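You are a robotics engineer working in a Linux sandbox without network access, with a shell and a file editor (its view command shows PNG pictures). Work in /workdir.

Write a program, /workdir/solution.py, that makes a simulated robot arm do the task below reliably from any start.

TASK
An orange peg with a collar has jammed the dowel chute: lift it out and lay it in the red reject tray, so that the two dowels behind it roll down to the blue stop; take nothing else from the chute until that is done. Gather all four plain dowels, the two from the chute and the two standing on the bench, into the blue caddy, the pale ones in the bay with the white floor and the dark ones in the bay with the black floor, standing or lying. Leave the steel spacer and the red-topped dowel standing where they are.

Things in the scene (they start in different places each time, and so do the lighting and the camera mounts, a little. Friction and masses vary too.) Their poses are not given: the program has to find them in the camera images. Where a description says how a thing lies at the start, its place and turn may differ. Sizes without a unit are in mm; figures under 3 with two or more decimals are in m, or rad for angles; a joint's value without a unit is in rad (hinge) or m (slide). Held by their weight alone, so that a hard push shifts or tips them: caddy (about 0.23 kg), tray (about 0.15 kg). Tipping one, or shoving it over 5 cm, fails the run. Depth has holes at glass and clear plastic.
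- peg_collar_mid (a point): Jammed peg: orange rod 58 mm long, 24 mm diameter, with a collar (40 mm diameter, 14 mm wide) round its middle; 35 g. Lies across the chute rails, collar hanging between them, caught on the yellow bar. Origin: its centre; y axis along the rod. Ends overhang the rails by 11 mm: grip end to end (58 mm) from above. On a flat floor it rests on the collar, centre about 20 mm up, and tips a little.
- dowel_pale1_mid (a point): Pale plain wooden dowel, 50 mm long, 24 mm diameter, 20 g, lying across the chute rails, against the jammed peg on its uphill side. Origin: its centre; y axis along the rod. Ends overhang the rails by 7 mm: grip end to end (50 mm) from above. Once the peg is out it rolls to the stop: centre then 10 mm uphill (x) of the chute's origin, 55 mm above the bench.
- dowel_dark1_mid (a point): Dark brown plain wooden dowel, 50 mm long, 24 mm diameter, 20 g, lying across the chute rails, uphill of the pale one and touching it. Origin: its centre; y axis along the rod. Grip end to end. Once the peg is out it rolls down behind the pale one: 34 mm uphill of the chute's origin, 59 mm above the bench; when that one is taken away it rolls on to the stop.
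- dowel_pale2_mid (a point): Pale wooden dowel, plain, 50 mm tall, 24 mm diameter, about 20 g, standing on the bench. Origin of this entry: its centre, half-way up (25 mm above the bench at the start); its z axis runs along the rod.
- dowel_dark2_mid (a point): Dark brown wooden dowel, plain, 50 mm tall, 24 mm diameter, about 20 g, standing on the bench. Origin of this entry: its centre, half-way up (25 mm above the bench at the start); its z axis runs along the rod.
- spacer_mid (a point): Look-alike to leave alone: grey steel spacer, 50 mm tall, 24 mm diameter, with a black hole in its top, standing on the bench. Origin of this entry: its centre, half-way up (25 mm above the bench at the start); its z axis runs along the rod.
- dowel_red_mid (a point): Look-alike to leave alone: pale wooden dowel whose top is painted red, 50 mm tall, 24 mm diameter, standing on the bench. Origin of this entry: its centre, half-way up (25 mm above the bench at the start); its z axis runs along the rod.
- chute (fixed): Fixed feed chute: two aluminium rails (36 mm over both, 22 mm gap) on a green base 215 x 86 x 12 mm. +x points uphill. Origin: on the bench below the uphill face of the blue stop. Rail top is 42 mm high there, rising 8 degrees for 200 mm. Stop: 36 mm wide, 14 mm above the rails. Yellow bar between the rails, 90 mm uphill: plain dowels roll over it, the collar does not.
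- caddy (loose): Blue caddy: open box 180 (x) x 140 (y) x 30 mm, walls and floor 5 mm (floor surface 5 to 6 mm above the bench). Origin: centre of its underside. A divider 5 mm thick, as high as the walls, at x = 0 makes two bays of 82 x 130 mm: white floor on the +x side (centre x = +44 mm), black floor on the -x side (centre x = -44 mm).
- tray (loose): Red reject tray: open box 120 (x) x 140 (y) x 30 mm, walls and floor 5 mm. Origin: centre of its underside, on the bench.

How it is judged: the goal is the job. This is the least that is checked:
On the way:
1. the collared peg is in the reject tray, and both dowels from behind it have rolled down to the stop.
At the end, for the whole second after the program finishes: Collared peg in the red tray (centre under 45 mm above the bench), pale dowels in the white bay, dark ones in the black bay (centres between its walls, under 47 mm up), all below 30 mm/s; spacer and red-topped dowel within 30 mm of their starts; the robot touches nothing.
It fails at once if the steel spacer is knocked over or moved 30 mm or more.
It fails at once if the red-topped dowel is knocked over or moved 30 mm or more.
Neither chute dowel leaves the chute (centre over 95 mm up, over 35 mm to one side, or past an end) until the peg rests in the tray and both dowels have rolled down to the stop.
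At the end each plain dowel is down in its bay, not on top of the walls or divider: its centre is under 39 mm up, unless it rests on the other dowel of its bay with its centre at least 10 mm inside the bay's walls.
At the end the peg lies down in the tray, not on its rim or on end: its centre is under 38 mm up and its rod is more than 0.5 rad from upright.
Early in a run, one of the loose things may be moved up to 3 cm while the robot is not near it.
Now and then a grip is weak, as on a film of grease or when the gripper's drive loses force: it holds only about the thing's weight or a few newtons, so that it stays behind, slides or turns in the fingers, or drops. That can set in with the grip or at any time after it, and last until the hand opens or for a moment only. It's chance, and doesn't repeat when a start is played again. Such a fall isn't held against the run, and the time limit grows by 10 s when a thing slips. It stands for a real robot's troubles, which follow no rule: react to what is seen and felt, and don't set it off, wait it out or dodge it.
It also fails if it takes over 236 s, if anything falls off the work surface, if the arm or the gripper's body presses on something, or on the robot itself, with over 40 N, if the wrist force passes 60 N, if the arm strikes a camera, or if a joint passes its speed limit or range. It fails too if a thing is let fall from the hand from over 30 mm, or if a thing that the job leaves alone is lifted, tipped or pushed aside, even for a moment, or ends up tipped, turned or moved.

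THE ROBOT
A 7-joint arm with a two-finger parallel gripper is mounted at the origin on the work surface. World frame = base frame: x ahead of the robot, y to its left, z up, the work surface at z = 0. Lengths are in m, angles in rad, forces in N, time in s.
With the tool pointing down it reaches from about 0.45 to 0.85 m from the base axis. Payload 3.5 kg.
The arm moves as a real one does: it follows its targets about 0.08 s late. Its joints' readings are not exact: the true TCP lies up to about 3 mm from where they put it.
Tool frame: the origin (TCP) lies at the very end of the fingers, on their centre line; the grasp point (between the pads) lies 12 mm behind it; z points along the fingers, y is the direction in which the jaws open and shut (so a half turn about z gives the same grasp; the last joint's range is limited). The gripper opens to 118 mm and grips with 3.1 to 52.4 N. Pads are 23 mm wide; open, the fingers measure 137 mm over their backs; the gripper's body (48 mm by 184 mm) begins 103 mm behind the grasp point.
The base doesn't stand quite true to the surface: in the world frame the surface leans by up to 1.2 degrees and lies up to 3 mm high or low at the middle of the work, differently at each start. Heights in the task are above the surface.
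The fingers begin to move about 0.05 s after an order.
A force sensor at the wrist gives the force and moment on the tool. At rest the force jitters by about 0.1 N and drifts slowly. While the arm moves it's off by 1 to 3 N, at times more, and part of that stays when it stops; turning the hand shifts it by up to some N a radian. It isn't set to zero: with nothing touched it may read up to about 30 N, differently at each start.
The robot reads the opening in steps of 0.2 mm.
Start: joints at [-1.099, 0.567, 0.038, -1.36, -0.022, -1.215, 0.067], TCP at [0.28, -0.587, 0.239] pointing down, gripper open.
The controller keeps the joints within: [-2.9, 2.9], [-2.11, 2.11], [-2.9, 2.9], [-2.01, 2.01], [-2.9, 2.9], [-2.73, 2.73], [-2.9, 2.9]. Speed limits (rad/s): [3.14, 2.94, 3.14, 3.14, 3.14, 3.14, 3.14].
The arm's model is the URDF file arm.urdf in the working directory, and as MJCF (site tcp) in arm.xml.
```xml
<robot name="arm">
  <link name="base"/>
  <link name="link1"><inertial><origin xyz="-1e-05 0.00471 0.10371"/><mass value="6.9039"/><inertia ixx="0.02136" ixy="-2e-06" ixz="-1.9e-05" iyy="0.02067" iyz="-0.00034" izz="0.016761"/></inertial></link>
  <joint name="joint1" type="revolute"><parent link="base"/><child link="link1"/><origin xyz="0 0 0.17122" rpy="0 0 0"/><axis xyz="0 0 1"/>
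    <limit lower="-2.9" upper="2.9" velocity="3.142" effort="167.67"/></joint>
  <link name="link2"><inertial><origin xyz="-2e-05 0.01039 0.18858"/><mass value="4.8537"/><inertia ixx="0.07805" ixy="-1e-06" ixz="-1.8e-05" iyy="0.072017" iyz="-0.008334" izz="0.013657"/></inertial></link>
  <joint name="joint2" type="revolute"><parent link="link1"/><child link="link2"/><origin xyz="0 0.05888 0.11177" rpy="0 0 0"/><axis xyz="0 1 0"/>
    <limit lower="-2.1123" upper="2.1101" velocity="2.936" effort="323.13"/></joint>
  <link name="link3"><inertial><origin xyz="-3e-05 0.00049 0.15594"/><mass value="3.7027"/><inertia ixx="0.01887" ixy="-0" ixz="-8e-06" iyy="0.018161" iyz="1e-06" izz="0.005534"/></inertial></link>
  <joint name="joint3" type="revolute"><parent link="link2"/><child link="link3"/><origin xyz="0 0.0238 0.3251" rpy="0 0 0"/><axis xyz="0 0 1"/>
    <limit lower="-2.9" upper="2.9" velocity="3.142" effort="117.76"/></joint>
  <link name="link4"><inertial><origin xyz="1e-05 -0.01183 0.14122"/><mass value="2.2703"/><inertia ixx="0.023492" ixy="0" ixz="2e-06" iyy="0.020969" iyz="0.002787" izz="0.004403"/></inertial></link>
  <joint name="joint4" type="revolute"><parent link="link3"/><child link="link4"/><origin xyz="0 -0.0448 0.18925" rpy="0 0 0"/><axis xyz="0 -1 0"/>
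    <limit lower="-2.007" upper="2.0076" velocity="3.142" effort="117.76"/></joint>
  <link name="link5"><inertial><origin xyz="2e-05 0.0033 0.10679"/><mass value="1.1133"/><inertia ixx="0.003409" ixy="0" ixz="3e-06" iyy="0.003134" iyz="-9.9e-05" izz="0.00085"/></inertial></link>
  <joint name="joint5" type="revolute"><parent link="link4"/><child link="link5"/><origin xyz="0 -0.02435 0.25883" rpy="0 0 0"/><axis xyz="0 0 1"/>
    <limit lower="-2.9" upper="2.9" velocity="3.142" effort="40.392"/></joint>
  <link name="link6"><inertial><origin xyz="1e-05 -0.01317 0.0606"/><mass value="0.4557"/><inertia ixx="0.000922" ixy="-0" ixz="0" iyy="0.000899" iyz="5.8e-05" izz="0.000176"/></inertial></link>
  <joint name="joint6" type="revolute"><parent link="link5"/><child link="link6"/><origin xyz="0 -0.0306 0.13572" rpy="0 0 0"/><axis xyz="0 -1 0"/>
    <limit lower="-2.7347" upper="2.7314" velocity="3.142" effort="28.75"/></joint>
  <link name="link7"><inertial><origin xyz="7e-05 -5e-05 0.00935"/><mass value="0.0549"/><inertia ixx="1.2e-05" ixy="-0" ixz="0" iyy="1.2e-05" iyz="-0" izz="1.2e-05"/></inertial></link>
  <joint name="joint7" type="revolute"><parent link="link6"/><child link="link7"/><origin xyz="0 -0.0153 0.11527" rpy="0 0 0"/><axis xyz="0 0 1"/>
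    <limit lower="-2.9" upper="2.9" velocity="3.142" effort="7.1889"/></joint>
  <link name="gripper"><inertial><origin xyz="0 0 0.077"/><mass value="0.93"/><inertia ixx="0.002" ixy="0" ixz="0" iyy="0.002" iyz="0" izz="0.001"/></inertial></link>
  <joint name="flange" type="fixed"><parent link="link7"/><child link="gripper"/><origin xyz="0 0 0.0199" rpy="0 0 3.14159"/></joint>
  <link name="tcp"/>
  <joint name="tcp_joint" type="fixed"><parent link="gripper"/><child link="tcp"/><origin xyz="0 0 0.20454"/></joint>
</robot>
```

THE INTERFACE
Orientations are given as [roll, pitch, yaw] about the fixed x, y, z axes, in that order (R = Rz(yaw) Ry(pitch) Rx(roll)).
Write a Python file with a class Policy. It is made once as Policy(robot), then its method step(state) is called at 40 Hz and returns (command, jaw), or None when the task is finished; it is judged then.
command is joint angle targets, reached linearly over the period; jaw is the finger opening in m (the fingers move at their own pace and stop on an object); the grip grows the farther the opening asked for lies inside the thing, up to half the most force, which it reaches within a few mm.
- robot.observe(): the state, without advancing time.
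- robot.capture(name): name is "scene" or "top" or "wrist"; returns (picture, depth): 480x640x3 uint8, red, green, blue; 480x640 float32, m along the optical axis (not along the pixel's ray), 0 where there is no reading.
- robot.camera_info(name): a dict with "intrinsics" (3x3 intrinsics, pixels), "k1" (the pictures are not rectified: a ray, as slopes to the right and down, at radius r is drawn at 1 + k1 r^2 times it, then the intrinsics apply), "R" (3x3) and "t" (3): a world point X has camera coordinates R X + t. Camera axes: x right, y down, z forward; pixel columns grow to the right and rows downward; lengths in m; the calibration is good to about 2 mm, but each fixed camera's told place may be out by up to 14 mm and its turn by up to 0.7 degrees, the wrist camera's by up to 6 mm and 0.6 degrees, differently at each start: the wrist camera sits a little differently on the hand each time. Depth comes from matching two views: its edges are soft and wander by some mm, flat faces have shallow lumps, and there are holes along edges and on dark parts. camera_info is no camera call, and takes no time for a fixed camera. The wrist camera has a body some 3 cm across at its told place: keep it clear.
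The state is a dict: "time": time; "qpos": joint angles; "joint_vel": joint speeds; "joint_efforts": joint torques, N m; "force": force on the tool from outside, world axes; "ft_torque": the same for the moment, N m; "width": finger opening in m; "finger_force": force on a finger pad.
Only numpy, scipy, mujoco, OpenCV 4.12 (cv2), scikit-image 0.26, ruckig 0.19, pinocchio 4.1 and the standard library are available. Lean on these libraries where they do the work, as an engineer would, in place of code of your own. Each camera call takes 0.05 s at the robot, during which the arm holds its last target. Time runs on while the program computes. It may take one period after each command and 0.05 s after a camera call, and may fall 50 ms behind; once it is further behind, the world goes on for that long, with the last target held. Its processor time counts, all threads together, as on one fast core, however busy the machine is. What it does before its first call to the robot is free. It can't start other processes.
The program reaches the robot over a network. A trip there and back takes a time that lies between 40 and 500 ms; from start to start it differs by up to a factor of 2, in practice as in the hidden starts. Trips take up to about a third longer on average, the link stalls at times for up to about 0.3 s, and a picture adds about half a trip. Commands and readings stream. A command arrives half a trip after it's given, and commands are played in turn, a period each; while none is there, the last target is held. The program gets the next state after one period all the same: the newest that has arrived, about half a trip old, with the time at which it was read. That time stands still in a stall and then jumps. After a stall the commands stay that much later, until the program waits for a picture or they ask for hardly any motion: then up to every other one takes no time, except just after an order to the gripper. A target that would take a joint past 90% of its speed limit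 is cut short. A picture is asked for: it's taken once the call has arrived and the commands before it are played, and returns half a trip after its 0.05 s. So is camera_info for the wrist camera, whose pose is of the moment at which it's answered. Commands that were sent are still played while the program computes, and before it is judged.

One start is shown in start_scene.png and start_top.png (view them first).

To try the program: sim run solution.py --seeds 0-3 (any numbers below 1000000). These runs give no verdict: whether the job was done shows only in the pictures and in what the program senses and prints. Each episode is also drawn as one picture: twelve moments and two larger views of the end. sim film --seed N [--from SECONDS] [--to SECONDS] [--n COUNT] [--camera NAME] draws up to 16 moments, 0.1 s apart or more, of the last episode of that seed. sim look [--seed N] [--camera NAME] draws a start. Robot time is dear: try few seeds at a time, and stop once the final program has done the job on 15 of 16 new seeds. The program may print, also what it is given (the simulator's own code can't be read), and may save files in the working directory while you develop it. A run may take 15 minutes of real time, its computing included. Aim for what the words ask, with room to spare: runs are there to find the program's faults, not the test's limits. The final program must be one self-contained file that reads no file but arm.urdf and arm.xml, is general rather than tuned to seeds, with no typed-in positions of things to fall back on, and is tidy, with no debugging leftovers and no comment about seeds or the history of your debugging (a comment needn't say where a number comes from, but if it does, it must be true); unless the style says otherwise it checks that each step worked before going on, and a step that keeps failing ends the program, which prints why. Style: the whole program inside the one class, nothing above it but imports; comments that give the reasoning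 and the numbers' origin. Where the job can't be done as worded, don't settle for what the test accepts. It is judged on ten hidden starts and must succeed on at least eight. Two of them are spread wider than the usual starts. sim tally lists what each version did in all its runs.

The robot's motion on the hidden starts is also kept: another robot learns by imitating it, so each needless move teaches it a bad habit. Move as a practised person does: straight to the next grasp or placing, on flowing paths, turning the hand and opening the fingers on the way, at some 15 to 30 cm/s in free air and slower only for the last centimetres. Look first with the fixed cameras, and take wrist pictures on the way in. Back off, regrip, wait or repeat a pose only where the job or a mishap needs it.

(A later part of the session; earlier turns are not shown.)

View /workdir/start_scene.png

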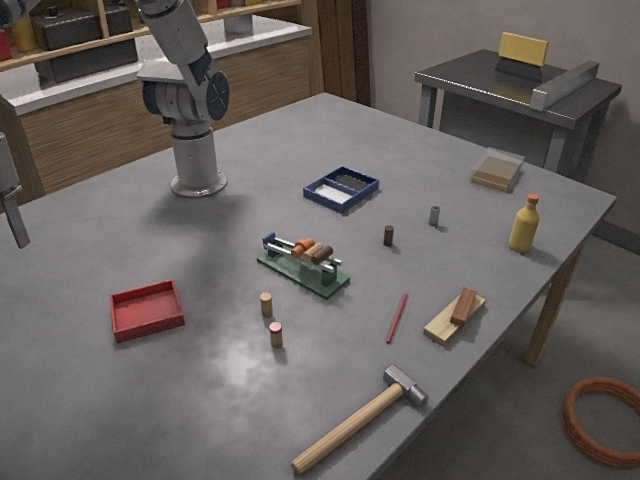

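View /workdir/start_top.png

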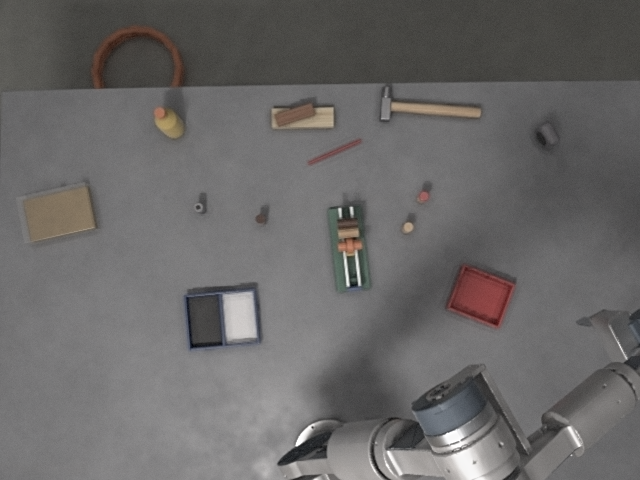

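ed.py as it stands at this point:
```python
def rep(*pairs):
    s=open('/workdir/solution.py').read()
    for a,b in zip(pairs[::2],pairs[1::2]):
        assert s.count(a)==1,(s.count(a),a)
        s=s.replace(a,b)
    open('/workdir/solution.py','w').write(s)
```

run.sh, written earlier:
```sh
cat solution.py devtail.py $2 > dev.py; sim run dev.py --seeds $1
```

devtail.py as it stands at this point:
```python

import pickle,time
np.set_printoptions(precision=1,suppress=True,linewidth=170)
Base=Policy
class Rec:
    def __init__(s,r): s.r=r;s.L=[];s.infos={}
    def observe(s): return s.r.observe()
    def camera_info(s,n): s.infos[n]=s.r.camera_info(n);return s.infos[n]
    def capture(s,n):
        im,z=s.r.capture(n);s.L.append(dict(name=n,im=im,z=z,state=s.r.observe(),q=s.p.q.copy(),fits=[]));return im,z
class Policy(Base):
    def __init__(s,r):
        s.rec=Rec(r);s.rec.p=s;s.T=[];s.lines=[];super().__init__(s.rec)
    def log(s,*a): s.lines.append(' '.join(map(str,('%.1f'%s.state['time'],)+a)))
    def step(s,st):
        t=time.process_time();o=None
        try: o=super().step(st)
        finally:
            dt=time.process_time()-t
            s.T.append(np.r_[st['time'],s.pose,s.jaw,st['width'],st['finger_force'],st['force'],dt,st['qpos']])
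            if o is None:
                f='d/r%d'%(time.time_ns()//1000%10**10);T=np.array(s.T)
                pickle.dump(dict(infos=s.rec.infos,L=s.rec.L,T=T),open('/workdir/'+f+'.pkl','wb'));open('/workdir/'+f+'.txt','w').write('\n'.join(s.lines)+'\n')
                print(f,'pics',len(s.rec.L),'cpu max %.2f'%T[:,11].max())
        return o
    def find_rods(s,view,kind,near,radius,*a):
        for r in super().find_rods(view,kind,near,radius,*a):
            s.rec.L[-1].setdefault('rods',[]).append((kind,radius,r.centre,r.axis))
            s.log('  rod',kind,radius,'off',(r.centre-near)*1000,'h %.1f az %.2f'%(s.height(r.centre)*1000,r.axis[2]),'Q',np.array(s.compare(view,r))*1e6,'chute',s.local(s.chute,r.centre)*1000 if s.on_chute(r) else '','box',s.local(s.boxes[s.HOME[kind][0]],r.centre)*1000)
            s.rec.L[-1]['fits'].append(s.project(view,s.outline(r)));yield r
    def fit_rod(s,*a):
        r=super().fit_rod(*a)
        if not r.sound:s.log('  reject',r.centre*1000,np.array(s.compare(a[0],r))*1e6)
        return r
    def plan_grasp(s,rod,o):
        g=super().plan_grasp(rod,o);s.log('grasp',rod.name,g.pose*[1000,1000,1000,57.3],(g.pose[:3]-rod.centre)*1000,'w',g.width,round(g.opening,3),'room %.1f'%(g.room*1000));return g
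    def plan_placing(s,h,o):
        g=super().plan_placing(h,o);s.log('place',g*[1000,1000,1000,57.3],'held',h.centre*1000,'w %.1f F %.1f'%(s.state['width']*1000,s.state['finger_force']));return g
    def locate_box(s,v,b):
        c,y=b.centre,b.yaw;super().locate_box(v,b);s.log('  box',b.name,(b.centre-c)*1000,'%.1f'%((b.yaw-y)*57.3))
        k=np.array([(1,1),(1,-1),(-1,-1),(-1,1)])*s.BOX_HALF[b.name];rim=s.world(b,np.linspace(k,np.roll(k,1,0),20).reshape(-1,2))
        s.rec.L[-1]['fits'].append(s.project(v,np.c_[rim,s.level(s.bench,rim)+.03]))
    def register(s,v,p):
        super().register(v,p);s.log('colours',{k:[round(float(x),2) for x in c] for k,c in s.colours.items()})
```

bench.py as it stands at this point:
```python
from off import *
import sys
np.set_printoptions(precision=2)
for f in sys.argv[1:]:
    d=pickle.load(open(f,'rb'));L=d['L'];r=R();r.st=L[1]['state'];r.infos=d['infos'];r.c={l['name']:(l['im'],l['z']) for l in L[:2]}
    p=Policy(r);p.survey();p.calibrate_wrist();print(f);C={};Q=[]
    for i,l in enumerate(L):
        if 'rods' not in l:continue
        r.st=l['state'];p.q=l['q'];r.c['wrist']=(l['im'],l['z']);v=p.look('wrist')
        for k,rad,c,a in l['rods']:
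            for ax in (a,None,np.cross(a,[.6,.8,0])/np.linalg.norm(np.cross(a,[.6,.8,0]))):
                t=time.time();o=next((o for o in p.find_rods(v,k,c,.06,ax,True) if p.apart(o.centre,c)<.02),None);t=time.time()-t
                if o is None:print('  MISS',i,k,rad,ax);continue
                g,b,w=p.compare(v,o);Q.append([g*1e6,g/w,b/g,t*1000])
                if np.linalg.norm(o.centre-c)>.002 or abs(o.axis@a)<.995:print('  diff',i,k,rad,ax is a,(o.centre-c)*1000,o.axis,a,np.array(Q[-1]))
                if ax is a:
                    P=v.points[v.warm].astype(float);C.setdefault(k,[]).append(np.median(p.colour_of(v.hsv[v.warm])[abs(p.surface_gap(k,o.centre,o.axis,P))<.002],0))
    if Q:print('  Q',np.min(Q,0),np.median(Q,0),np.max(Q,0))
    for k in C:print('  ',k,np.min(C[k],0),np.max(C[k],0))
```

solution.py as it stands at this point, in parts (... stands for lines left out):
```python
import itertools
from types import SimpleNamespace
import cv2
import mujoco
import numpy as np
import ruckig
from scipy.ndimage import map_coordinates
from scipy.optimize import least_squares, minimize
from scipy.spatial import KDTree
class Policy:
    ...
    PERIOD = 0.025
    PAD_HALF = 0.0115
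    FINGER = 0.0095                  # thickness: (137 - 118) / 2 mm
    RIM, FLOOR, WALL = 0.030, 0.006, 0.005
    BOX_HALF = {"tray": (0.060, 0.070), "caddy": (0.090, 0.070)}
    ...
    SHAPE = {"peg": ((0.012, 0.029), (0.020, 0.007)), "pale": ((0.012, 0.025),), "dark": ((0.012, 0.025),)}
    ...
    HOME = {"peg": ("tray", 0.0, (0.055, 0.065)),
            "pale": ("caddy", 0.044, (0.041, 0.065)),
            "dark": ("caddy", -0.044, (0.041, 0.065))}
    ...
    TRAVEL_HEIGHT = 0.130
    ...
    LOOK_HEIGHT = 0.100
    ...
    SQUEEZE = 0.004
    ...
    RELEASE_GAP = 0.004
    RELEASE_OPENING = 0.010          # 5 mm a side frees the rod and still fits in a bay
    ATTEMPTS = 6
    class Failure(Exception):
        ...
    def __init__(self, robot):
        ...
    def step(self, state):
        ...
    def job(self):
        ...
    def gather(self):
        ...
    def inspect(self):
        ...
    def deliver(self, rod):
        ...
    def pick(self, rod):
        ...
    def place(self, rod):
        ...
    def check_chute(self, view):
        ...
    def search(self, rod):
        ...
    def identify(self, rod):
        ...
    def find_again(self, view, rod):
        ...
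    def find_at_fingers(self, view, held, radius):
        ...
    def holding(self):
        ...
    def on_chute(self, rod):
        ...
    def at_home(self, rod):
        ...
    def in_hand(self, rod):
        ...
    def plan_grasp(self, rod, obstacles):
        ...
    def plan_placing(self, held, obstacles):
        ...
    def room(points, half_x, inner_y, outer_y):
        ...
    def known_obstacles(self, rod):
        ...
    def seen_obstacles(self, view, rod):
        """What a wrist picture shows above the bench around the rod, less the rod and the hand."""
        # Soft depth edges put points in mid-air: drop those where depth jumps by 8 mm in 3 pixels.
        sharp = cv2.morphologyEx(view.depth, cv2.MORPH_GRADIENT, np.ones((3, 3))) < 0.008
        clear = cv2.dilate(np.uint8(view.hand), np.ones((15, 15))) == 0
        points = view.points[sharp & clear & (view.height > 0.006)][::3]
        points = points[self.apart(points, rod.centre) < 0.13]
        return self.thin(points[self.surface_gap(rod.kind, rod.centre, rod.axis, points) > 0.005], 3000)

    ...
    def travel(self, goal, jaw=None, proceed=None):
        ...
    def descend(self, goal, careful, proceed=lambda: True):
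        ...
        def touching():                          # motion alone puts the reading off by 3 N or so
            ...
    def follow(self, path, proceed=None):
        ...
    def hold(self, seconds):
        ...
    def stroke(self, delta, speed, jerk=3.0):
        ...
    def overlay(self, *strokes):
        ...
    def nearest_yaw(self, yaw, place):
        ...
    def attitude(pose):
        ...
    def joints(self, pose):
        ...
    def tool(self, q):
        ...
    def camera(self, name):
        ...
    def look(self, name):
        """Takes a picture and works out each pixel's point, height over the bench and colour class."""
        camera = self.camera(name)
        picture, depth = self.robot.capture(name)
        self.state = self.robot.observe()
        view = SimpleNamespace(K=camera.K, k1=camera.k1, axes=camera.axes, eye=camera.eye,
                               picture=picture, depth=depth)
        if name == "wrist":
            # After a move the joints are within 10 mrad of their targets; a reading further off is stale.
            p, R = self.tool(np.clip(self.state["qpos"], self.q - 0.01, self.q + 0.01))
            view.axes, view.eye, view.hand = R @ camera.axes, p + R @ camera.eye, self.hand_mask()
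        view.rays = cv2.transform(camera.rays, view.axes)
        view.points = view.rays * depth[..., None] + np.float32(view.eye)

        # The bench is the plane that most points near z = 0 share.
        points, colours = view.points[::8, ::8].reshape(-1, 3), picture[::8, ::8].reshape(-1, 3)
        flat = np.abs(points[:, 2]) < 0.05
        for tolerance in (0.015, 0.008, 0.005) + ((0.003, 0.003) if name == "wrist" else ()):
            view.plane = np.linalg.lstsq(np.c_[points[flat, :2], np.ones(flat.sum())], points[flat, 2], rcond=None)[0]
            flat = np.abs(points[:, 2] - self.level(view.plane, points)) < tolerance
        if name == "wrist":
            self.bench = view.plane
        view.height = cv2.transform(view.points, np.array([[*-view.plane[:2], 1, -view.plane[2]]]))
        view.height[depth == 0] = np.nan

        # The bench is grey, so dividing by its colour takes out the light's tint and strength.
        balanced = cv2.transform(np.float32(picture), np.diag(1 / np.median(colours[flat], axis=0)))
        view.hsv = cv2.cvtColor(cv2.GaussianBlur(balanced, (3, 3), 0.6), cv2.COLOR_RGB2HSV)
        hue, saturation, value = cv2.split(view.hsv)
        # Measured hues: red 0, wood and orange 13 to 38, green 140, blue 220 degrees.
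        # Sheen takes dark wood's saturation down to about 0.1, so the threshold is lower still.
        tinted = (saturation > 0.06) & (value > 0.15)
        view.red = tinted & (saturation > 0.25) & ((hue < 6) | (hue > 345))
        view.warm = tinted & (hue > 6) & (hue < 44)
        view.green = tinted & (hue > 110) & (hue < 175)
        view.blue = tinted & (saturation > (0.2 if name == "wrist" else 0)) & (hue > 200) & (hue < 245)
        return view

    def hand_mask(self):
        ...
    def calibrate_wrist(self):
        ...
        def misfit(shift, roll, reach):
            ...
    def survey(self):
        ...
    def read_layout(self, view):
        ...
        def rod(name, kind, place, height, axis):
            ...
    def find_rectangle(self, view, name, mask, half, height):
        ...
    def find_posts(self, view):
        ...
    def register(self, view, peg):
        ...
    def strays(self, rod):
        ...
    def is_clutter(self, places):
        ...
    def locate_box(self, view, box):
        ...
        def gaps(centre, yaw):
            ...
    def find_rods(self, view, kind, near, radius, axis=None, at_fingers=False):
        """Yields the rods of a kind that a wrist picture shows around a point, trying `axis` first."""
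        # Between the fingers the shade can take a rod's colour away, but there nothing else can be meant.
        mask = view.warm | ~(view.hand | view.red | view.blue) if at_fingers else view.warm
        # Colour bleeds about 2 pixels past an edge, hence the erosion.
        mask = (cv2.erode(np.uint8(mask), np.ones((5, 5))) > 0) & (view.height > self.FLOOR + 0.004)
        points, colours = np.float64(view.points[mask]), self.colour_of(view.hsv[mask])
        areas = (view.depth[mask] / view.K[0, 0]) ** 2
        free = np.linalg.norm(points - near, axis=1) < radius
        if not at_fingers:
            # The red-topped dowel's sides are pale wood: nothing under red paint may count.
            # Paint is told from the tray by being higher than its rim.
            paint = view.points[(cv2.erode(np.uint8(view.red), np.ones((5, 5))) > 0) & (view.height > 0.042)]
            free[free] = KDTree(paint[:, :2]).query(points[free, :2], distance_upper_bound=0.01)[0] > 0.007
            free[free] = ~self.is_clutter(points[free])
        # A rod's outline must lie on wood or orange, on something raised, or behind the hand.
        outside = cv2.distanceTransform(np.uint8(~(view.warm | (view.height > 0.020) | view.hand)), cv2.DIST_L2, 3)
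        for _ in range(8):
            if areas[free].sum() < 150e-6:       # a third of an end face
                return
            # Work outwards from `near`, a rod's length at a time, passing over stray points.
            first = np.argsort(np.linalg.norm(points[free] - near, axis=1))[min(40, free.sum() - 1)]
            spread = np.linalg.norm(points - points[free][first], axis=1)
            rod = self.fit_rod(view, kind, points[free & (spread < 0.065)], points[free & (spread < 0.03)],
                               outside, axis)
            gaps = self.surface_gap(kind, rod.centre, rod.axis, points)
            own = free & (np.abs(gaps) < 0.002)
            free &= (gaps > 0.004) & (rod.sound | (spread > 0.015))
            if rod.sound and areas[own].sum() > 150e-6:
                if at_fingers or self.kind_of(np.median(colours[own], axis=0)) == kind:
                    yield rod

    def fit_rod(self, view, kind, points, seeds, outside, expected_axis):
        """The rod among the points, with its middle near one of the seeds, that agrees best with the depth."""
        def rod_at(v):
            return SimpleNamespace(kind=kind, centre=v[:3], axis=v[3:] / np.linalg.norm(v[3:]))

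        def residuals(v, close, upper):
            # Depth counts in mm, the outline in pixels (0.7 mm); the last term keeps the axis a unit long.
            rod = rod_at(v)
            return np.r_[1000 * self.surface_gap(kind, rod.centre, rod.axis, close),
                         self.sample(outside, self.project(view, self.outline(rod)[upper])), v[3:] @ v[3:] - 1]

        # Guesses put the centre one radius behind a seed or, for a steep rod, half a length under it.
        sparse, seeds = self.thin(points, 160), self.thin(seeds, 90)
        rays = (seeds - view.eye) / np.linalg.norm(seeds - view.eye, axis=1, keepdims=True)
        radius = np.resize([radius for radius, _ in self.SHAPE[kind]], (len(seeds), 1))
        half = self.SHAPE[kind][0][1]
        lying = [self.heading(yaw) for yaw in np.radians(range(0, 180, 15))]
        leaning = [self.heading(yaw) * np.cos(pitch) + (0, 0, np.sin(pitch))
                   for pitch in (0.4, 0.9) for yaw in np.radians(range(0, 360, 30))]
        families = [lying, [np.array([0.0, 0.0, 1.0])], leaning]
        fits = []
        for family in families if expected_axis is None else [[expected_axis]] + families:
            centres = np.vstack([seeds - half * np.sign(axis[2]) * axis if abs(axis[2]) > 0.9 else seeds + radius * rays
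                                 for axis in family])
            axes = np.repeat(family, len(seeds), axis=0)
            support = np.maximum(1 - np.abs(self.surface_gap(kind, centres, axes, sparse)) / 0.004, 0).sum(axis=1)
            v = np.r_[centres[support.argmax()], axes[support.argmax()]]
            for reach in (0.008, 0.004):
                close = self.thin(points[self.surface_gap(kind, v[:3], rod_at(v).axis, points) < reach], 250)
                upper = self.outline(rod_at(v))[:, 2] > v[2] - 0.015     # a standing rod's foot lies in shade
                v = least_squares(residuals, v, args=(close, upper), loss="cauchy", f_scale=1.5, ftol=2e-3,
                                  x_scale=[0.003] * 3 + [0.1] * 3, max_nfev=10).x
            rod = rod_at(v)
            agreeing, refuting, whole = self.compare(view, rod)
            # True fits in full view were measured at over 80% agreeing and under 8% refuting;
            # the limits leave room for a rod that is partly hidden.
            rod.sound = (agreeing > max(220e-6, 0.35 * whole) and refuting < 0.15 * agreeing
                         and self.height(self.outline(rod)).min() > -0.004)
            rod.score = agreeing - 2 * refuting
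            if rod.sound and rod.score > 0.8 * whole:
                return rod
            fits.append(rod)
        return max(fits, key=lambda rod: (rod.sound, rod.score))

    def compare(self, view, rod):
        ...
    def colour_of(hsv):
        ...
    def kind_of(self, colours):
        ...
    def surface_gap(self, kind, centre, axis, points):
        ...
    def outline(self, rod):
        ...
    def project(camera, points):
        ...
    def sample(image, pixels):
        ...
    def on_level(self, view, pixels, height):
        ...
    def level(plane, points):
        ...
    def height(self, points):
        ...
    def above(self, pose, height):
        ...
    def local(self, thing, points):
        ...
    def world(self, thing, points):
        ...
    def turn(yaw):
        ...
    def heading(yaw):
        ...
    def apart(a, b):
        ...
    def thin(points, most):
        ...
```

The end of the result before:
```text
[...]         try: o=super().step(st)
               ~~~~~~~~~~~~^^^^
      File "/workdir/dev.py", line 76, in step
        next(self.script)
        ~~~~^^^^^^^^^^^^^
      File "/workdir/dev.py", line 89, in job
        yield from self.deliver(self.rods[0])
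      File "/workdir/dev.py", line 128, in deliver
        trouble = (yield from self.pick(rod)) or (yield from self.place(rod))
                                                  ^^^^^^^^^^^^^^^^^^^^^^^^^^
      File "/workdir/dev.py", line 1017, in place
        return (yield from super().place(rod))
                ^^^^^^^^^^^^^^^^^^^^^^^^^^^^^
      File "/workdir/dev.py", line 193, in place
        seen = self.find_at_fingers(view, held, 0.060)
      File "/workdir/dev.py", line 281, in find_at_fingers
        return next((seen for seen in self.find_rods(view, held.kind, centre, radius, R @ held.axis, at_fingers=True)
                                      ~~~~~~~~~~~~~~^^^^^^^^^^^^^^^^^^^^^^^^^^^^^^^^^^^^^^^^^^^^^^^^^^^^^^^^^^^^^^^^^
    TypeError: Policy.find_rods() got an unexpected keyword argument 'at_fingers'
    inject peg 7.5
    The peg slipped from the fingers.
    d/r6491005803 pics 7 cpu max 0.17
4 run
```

```bash
cd /workdir; python3 - <<'E'
from ed import rep
rep('''            first = np.argsort(np.linalg.norm(points[free] - near, axis=1))[min(40, free.sum() - 1)]
            spread = np.linalg.norm(points - points[free][first], axis=1)
''','''            anchor = points[free][np.argsort(np.linalg.norm(points[free] - near, axis=1))[min(40, free.sum() - 1)]]
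            spread = np.linalg.norm(points - anchor, axis=1)
            # Points count most near the anchor and in the right colour, so a neighbour can't draw the fit away.
            weights = np.where(spread < 0.02, 1, 0.5) * np.where(matching, 1, 0.3)
            around = self.thin(np.flatnonzero(free & (spread < 0.065)), 1500)
''','''points[free & (spread < 0.065)], points[free & (spread < 0.03)],
                               outside, axis)''','points[around], weights[around], outside, axis)',
'''        for _ in range(8):
            if areas''','''        matching = at_fingers | (self.kind_of(colours) == kind)
        for _ in range(10):
            if areas''',
'points, seeds, outside','points, weights, outside',
"The rod among the points, with its middle near one of the seeds, that agrees best with the depth.","The rod among the points that agrees best with the depth picture.",
'''        sparse, seeds = self.thin(points, 160), self.thin(seeds, 90)
''','''        seeds = self.thin(points[weights >= 0.5 * weights.max()], 120)
        sparse, weights = self.thin(points, 200), self.thin(weights, 200)
''','/ 0.004, 0).sum(axis=1)','/ 0.004, 0) @ weights',
'~(view.hand | view.red | view.blue) if','(view.clear & ~view.red & ~view.blue) if',
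'''        clear = cv2.dilate(np.uint8(view.hand), np.ones((15, 15))) == 0
''','','sharp & clear &','sharp & view.clear &',
'''p + R @ camera.eye, self.hand_mask()
''','''p + R @ camera.eye, self.hand_mask()
            view.clear = cv2.dilate(np.uint8(view.hand), np.ones((15, 15))) == 0     # of the hand's soft edges too
''')
s=open('devtail.py').read()
s=s.replace("radius,*a)","radius,*a,**k)");open('devtail.py','w').write(s)
s=open('bench.py').read()
s=s.replace("p.find_rods(v,k,c,.06,ax,True)","p.find_rods(v,k,c+np.random.uniform(-1,1,3)*([.02,.02,.01] if rad>.07 else .004),min(rad,.075),ax,rad<.07 and not p.on_chute(N(centre=c)))")
s=s.replace("import sys","import sys\nfrom types import SimpleNamespace as N").replace("            for ax in","            if not p.registered and i>2:p.register(v0,N(centre=c0))\n            v0,c0=v,c\n            for ax in").replace("    for k in C:","    for k in []:")
open('bench.py','w').write(s)
E
export OPENBLAS_NUM_THREADS=1; python3 bench.py d/r60*.pkl | cut -c1-170
mv d/r*.txt old; sh run.sh 14-17 drop.py | grep -v drawn
```

```text
d/r6043169692.pkl
  diff 9 dark 0.06 False [-3.01 -4.29 -0.02] [-0.55 -0.83 -0.01] [0.56 0.83 0.  ] [949.78   0.94   0.    31.81]
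  Q [497.96   0.86   0.    11.57] [958.35   0.97   0.    24.45] [1330.1     0.99    0.01   73.37]
d/r6045014745.pkl
  diff 9 dark 0.06 True [-0.5   2.82 -0.08] [ 0.13 -0.99 -0.  ] [ 0.14 -0.99 -0.01] [960.88   0.95   0.    19.17]
  diff 9 dark 0.06 False [-0.5   2.79 -0.08] [-0.13  0.99  0.  ] [ 0.14 -0.99 -0.01] [961.79   0.95   0.    29.03]
  Q [516.96   0.86   0.    13.89] [966.41   0.96   0.    26.2 ] [1320.59    0.99    0.     74.84]
d/r6046814630.pkl
  diff 12 dark 0.06 True [-0.06  2.31 -0.03] [-0.07  1.   -0.01] [-0.05  1.   -0.01] [981.38   0.97   0.    16.42]
  diff 12 dark 0.06 False [-0.08  2.25 -0.02] [-0.06  1.   -0.02] [-0.05  1.   -0.01] [982.01   0.97   0.    16.57]
  diff 12 dark 0.06 False [-0.08  2.25 -0.02] [-0.06  1.   -0.02] [-0.05  1.   -0.01] [982.01   0.97   0.    26.34]
  diff 15 pale 0.06 False [-0.3   3.76 -0.23] [-0.07  1.   -0.06] [-0.06  1.   -0.06] [955.32   0.95   0.    20.14]
  diff 16 pale 0.045 False [-0.26  3.28  0.03] [-0.06  1.   -0.02] [-0.07  1.   -0.01] [945.97   0.93   0.03  22.35]
  Q [393.88   0.86   0.    11.07] [954.25   0.96   0.    26.7 ] [1325.86    0.99    0.03   52.13]
d/r6055867696.pkl
  diff 20 pale 0.16 True [ 4.66 -5.11 -1.64] [-0.02 -0.01 -1.  ] [-0.35  0.33 -0.88] [521.16   0.95   0.    27.5 ]
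  diff 20 pale 0.16 False [ 4.71 -5.18 -1.76] [0.02 0.01 1.  ] [-0.35  0.33 -0.88] [526.63   0.96   0.    37.73]
  diff 20 pale 0.16 False [ 4.73 -5.2  -1.63] [ 0.01 -0.02  1.  ] [-0.35  0.33 -0.88] [508.37   0.96   0.    72.9 ]
  diff 21 dark 0.16 True [ 1.84  2.56 -0.14] [ 0.56  0.83 -0.02] [0.55 0.83 0.01] [617.36   0.63   0.    64.86]
  diff 21 dark 0.16 False [1.44 2.41 0.04] [0.55 0.84 0.01] [0.55 0.83 0.01] [625.4    0.64   0.    51.44]
  diff 21 dark 0.16 False [ 1.85  2.43 -0.16] [-0.57 -0.82  0.02] [0.55 0.83 0.01] [620.43   0.63   0.   112.15]
  diff 21 dark 0.16 True [-0.62  0.09  5.07] [-0.03  0.    1.  ] [ 0.01 -0.01  1.  ] [806.29   0.97   0.01  24.84]
  diff 21 dark 0.16 False [-0.87  0.04  5.06] [0.   0.01 1.  ] [ 0.01 -0.01  1.  ] [784.06   0.96   0.    41.18]
  diff 21 dark 0.16 False [-0.79  0.09  5.09] [0.   0.01 1.  ] [ 0.01 -0.01  1.  ] [785.66   0.96   0.    50.62]
  Q [508.37   0.62   0.    12.58] [924.44   0.95   0.    33.91] [1378.36    0.99    0.01  112.15]
d/r6082010113.pkl
  diff 9 dark 0.06 True [-0.59  3.31 -0.07] [ 0.19 -0.98  0.  ] [ 0.19 -0.98 -0.  ] [928.86   0.97   0.    14.03]
  diff 12 pale 0.06 True [-0.32  2.44 -0.08] [ 0.18 -0.98  0.01] [ 0.19 -0.98  0.01] [970.57   0.96   0.    13.89]
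  diff 12 pale 0.06 False [-0.52  2.26 -0.06] [-0.18  0.98 -0.01] [ 0.19 -0.98  0.01] [968.08   0.96   0.    18.98]
  diff 17 pale 0.16 True [  6.55 -11.07  13.94] [-0.27  0.96 -0.05] [0.18 0.15 0.97] [403.36   0.42   0.    90.22]
  diff 17 pale 0.16 False [  6.55 -11.07  13.94] [-0.27  0.96 -0.05] [0.18 0.15 0.97] [403.36   0.42   0.    83.48]
  MISS 17 pale 0.16 [-0.8   0.6   0.06]
  MISS 18 pale 0.16 [-0.24  0.97  0.03]
  MISS 18 pale 0.16 None
  MISS 18 pale 0.16 [-0.03  0.02 -1.  ]
  MISS 19 pale 0.16 [ 0.01 -0.01  1.  ]
  Q [381.99   0.39   0.    12.82] [863.03   0.96   0.    36.5 ] [1328.52    1.      0.01  116.61]
d/r6084456869.pkl
  diff 10 dark 0.045 True [ 1.46 -4.19 -0.08] [ 0.31 -0.95  0.01] [ 0.29 -0.96  0.02] [982.39   0.98   0.    19.  ]
  diff 10 dark 0.045 False [ 2.25 -6.59  0.07] [-0.31  0.95 -0.01] [ 0.29 -0.96  0.02] [967.56   0.97   0.    19.8 ]
  Q [371.95   0.54   0.    12.74] [967.91   0.97   0.    26.1 ] [1327.94    0.99    0.03   96.  ]
d/r6086136276.pkl
  diff 12 dark 0.06 False [1.63 3.18 0.11] [0.47 0.88 0.01] [0.47 0.88 0.01] [958.79   0.95   0.    18.96]
  diff 12 dark 0.06 False [1.63 3.18 0.11] [0.47 0.88 0.01] [0.47 0.88 0.01] [958.79   0.95   0.    34.31]
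  diff 19 pale 0.045 True [-1.06 -1.98 -0.04] [0.48 0.88 0.01] [0.47 0.88 0.01] [992.31   0.98   0.    17.93]
  Q [541.92   0.86   0.    15.29] [958.79   0.96   0.    37.28] [1450.63    0.99    0.01   61.11]
d/r6098155010.pkl
  diff 9 dark 0.06 True [0.29 3.14 0.04] [ 0.08  1.   -0.01] [ 0.07  1.   -0.01] [936.71   0.93   0.    12.89]
  diff 17 pale 0.06 False [-0.09 -3.13 -0.04] [-0.01  1.    0.  ] [-0.01  1.    0.01] [978.4    0.97   0.    14.99]
  Q [493.47   0.86   0.    12.58] [955.81   0.95   0.    25.16] [1322.      0.99    0.01   71.51]
seed 14: ran (55.53 s, 0.88 s of it while the program computed)
  peaks (forces smoothed over 0.04 s; joint_speed as a share of its limit): {'wrist_N': 4.46, 'joint_speed': 0.38}
  printed:
    inject pale bench dowel 16.1
    The pale bench dowel slipped from the fingers.
    inject dark bench dowel 33.7
    The dark bench dowel slipped from the fingers.
    Done: the peg is in the tray and the four dowels are in their bays.
    d/r6635853341 pics 23 cpu max 0.22
seed 15: ran (64.62 s, 0.57 s of it while the program computed)
  peaks (forces smoothed over 0.04 s; joint_speed as a share of its limit): {'wrist_N': 5.72, 'joint_speed': 0.39}
  printed:
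    The pale bench dowel slipped from the fingers.
    inject dark bench dowel 30.9
    The dark bench dowel slipped from the fingers.
    inject dark bench dowel 37.7
    The dark bench dowel slipped from the fingers.
    Done: the peg is in the tray and the four dowels are in their bays.
    d/r6653063965 pics 26 cpu max 0.25
seed 16: ran (43.76 s, 1.33 s of it while the program computed)
  peaks (forces smoothed over 0.04 s; joint_speed as a share of its limit): {'wrist_N': 4.23, 'joint_speed': 0.57}
  printed:
    inject pale bench dowel 23.0
    The pale bench dowel slipped from the fingers.
    inject pale chute dowel 37.5
    The pale chute dowel slipped from the fingers.
    Done: the peg is in the tray and the four dowels are in their bays.
    d/r6628584084 pics 20 cpu max 0.25
seed 17: ran (43.22 s, 0.82 s of it while the program computed)
  peaks (forces smoothed over 0.04 s; joint_speed as a share of its limit): {'wrist_N': 1.99, 'joint_speed': 0.39}
  printed:
    inject dark chute dowel 31.7
    The dark chute dowel slipped from the fingers.
    inject pale chute dowel 38.4
    The pale chute dowel slipped from the fingers.
    Done: the peg is in the tray and the four dowels are in their bays.
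    d/r6626333257 pics 18 cpu max 0.23
4 run
```

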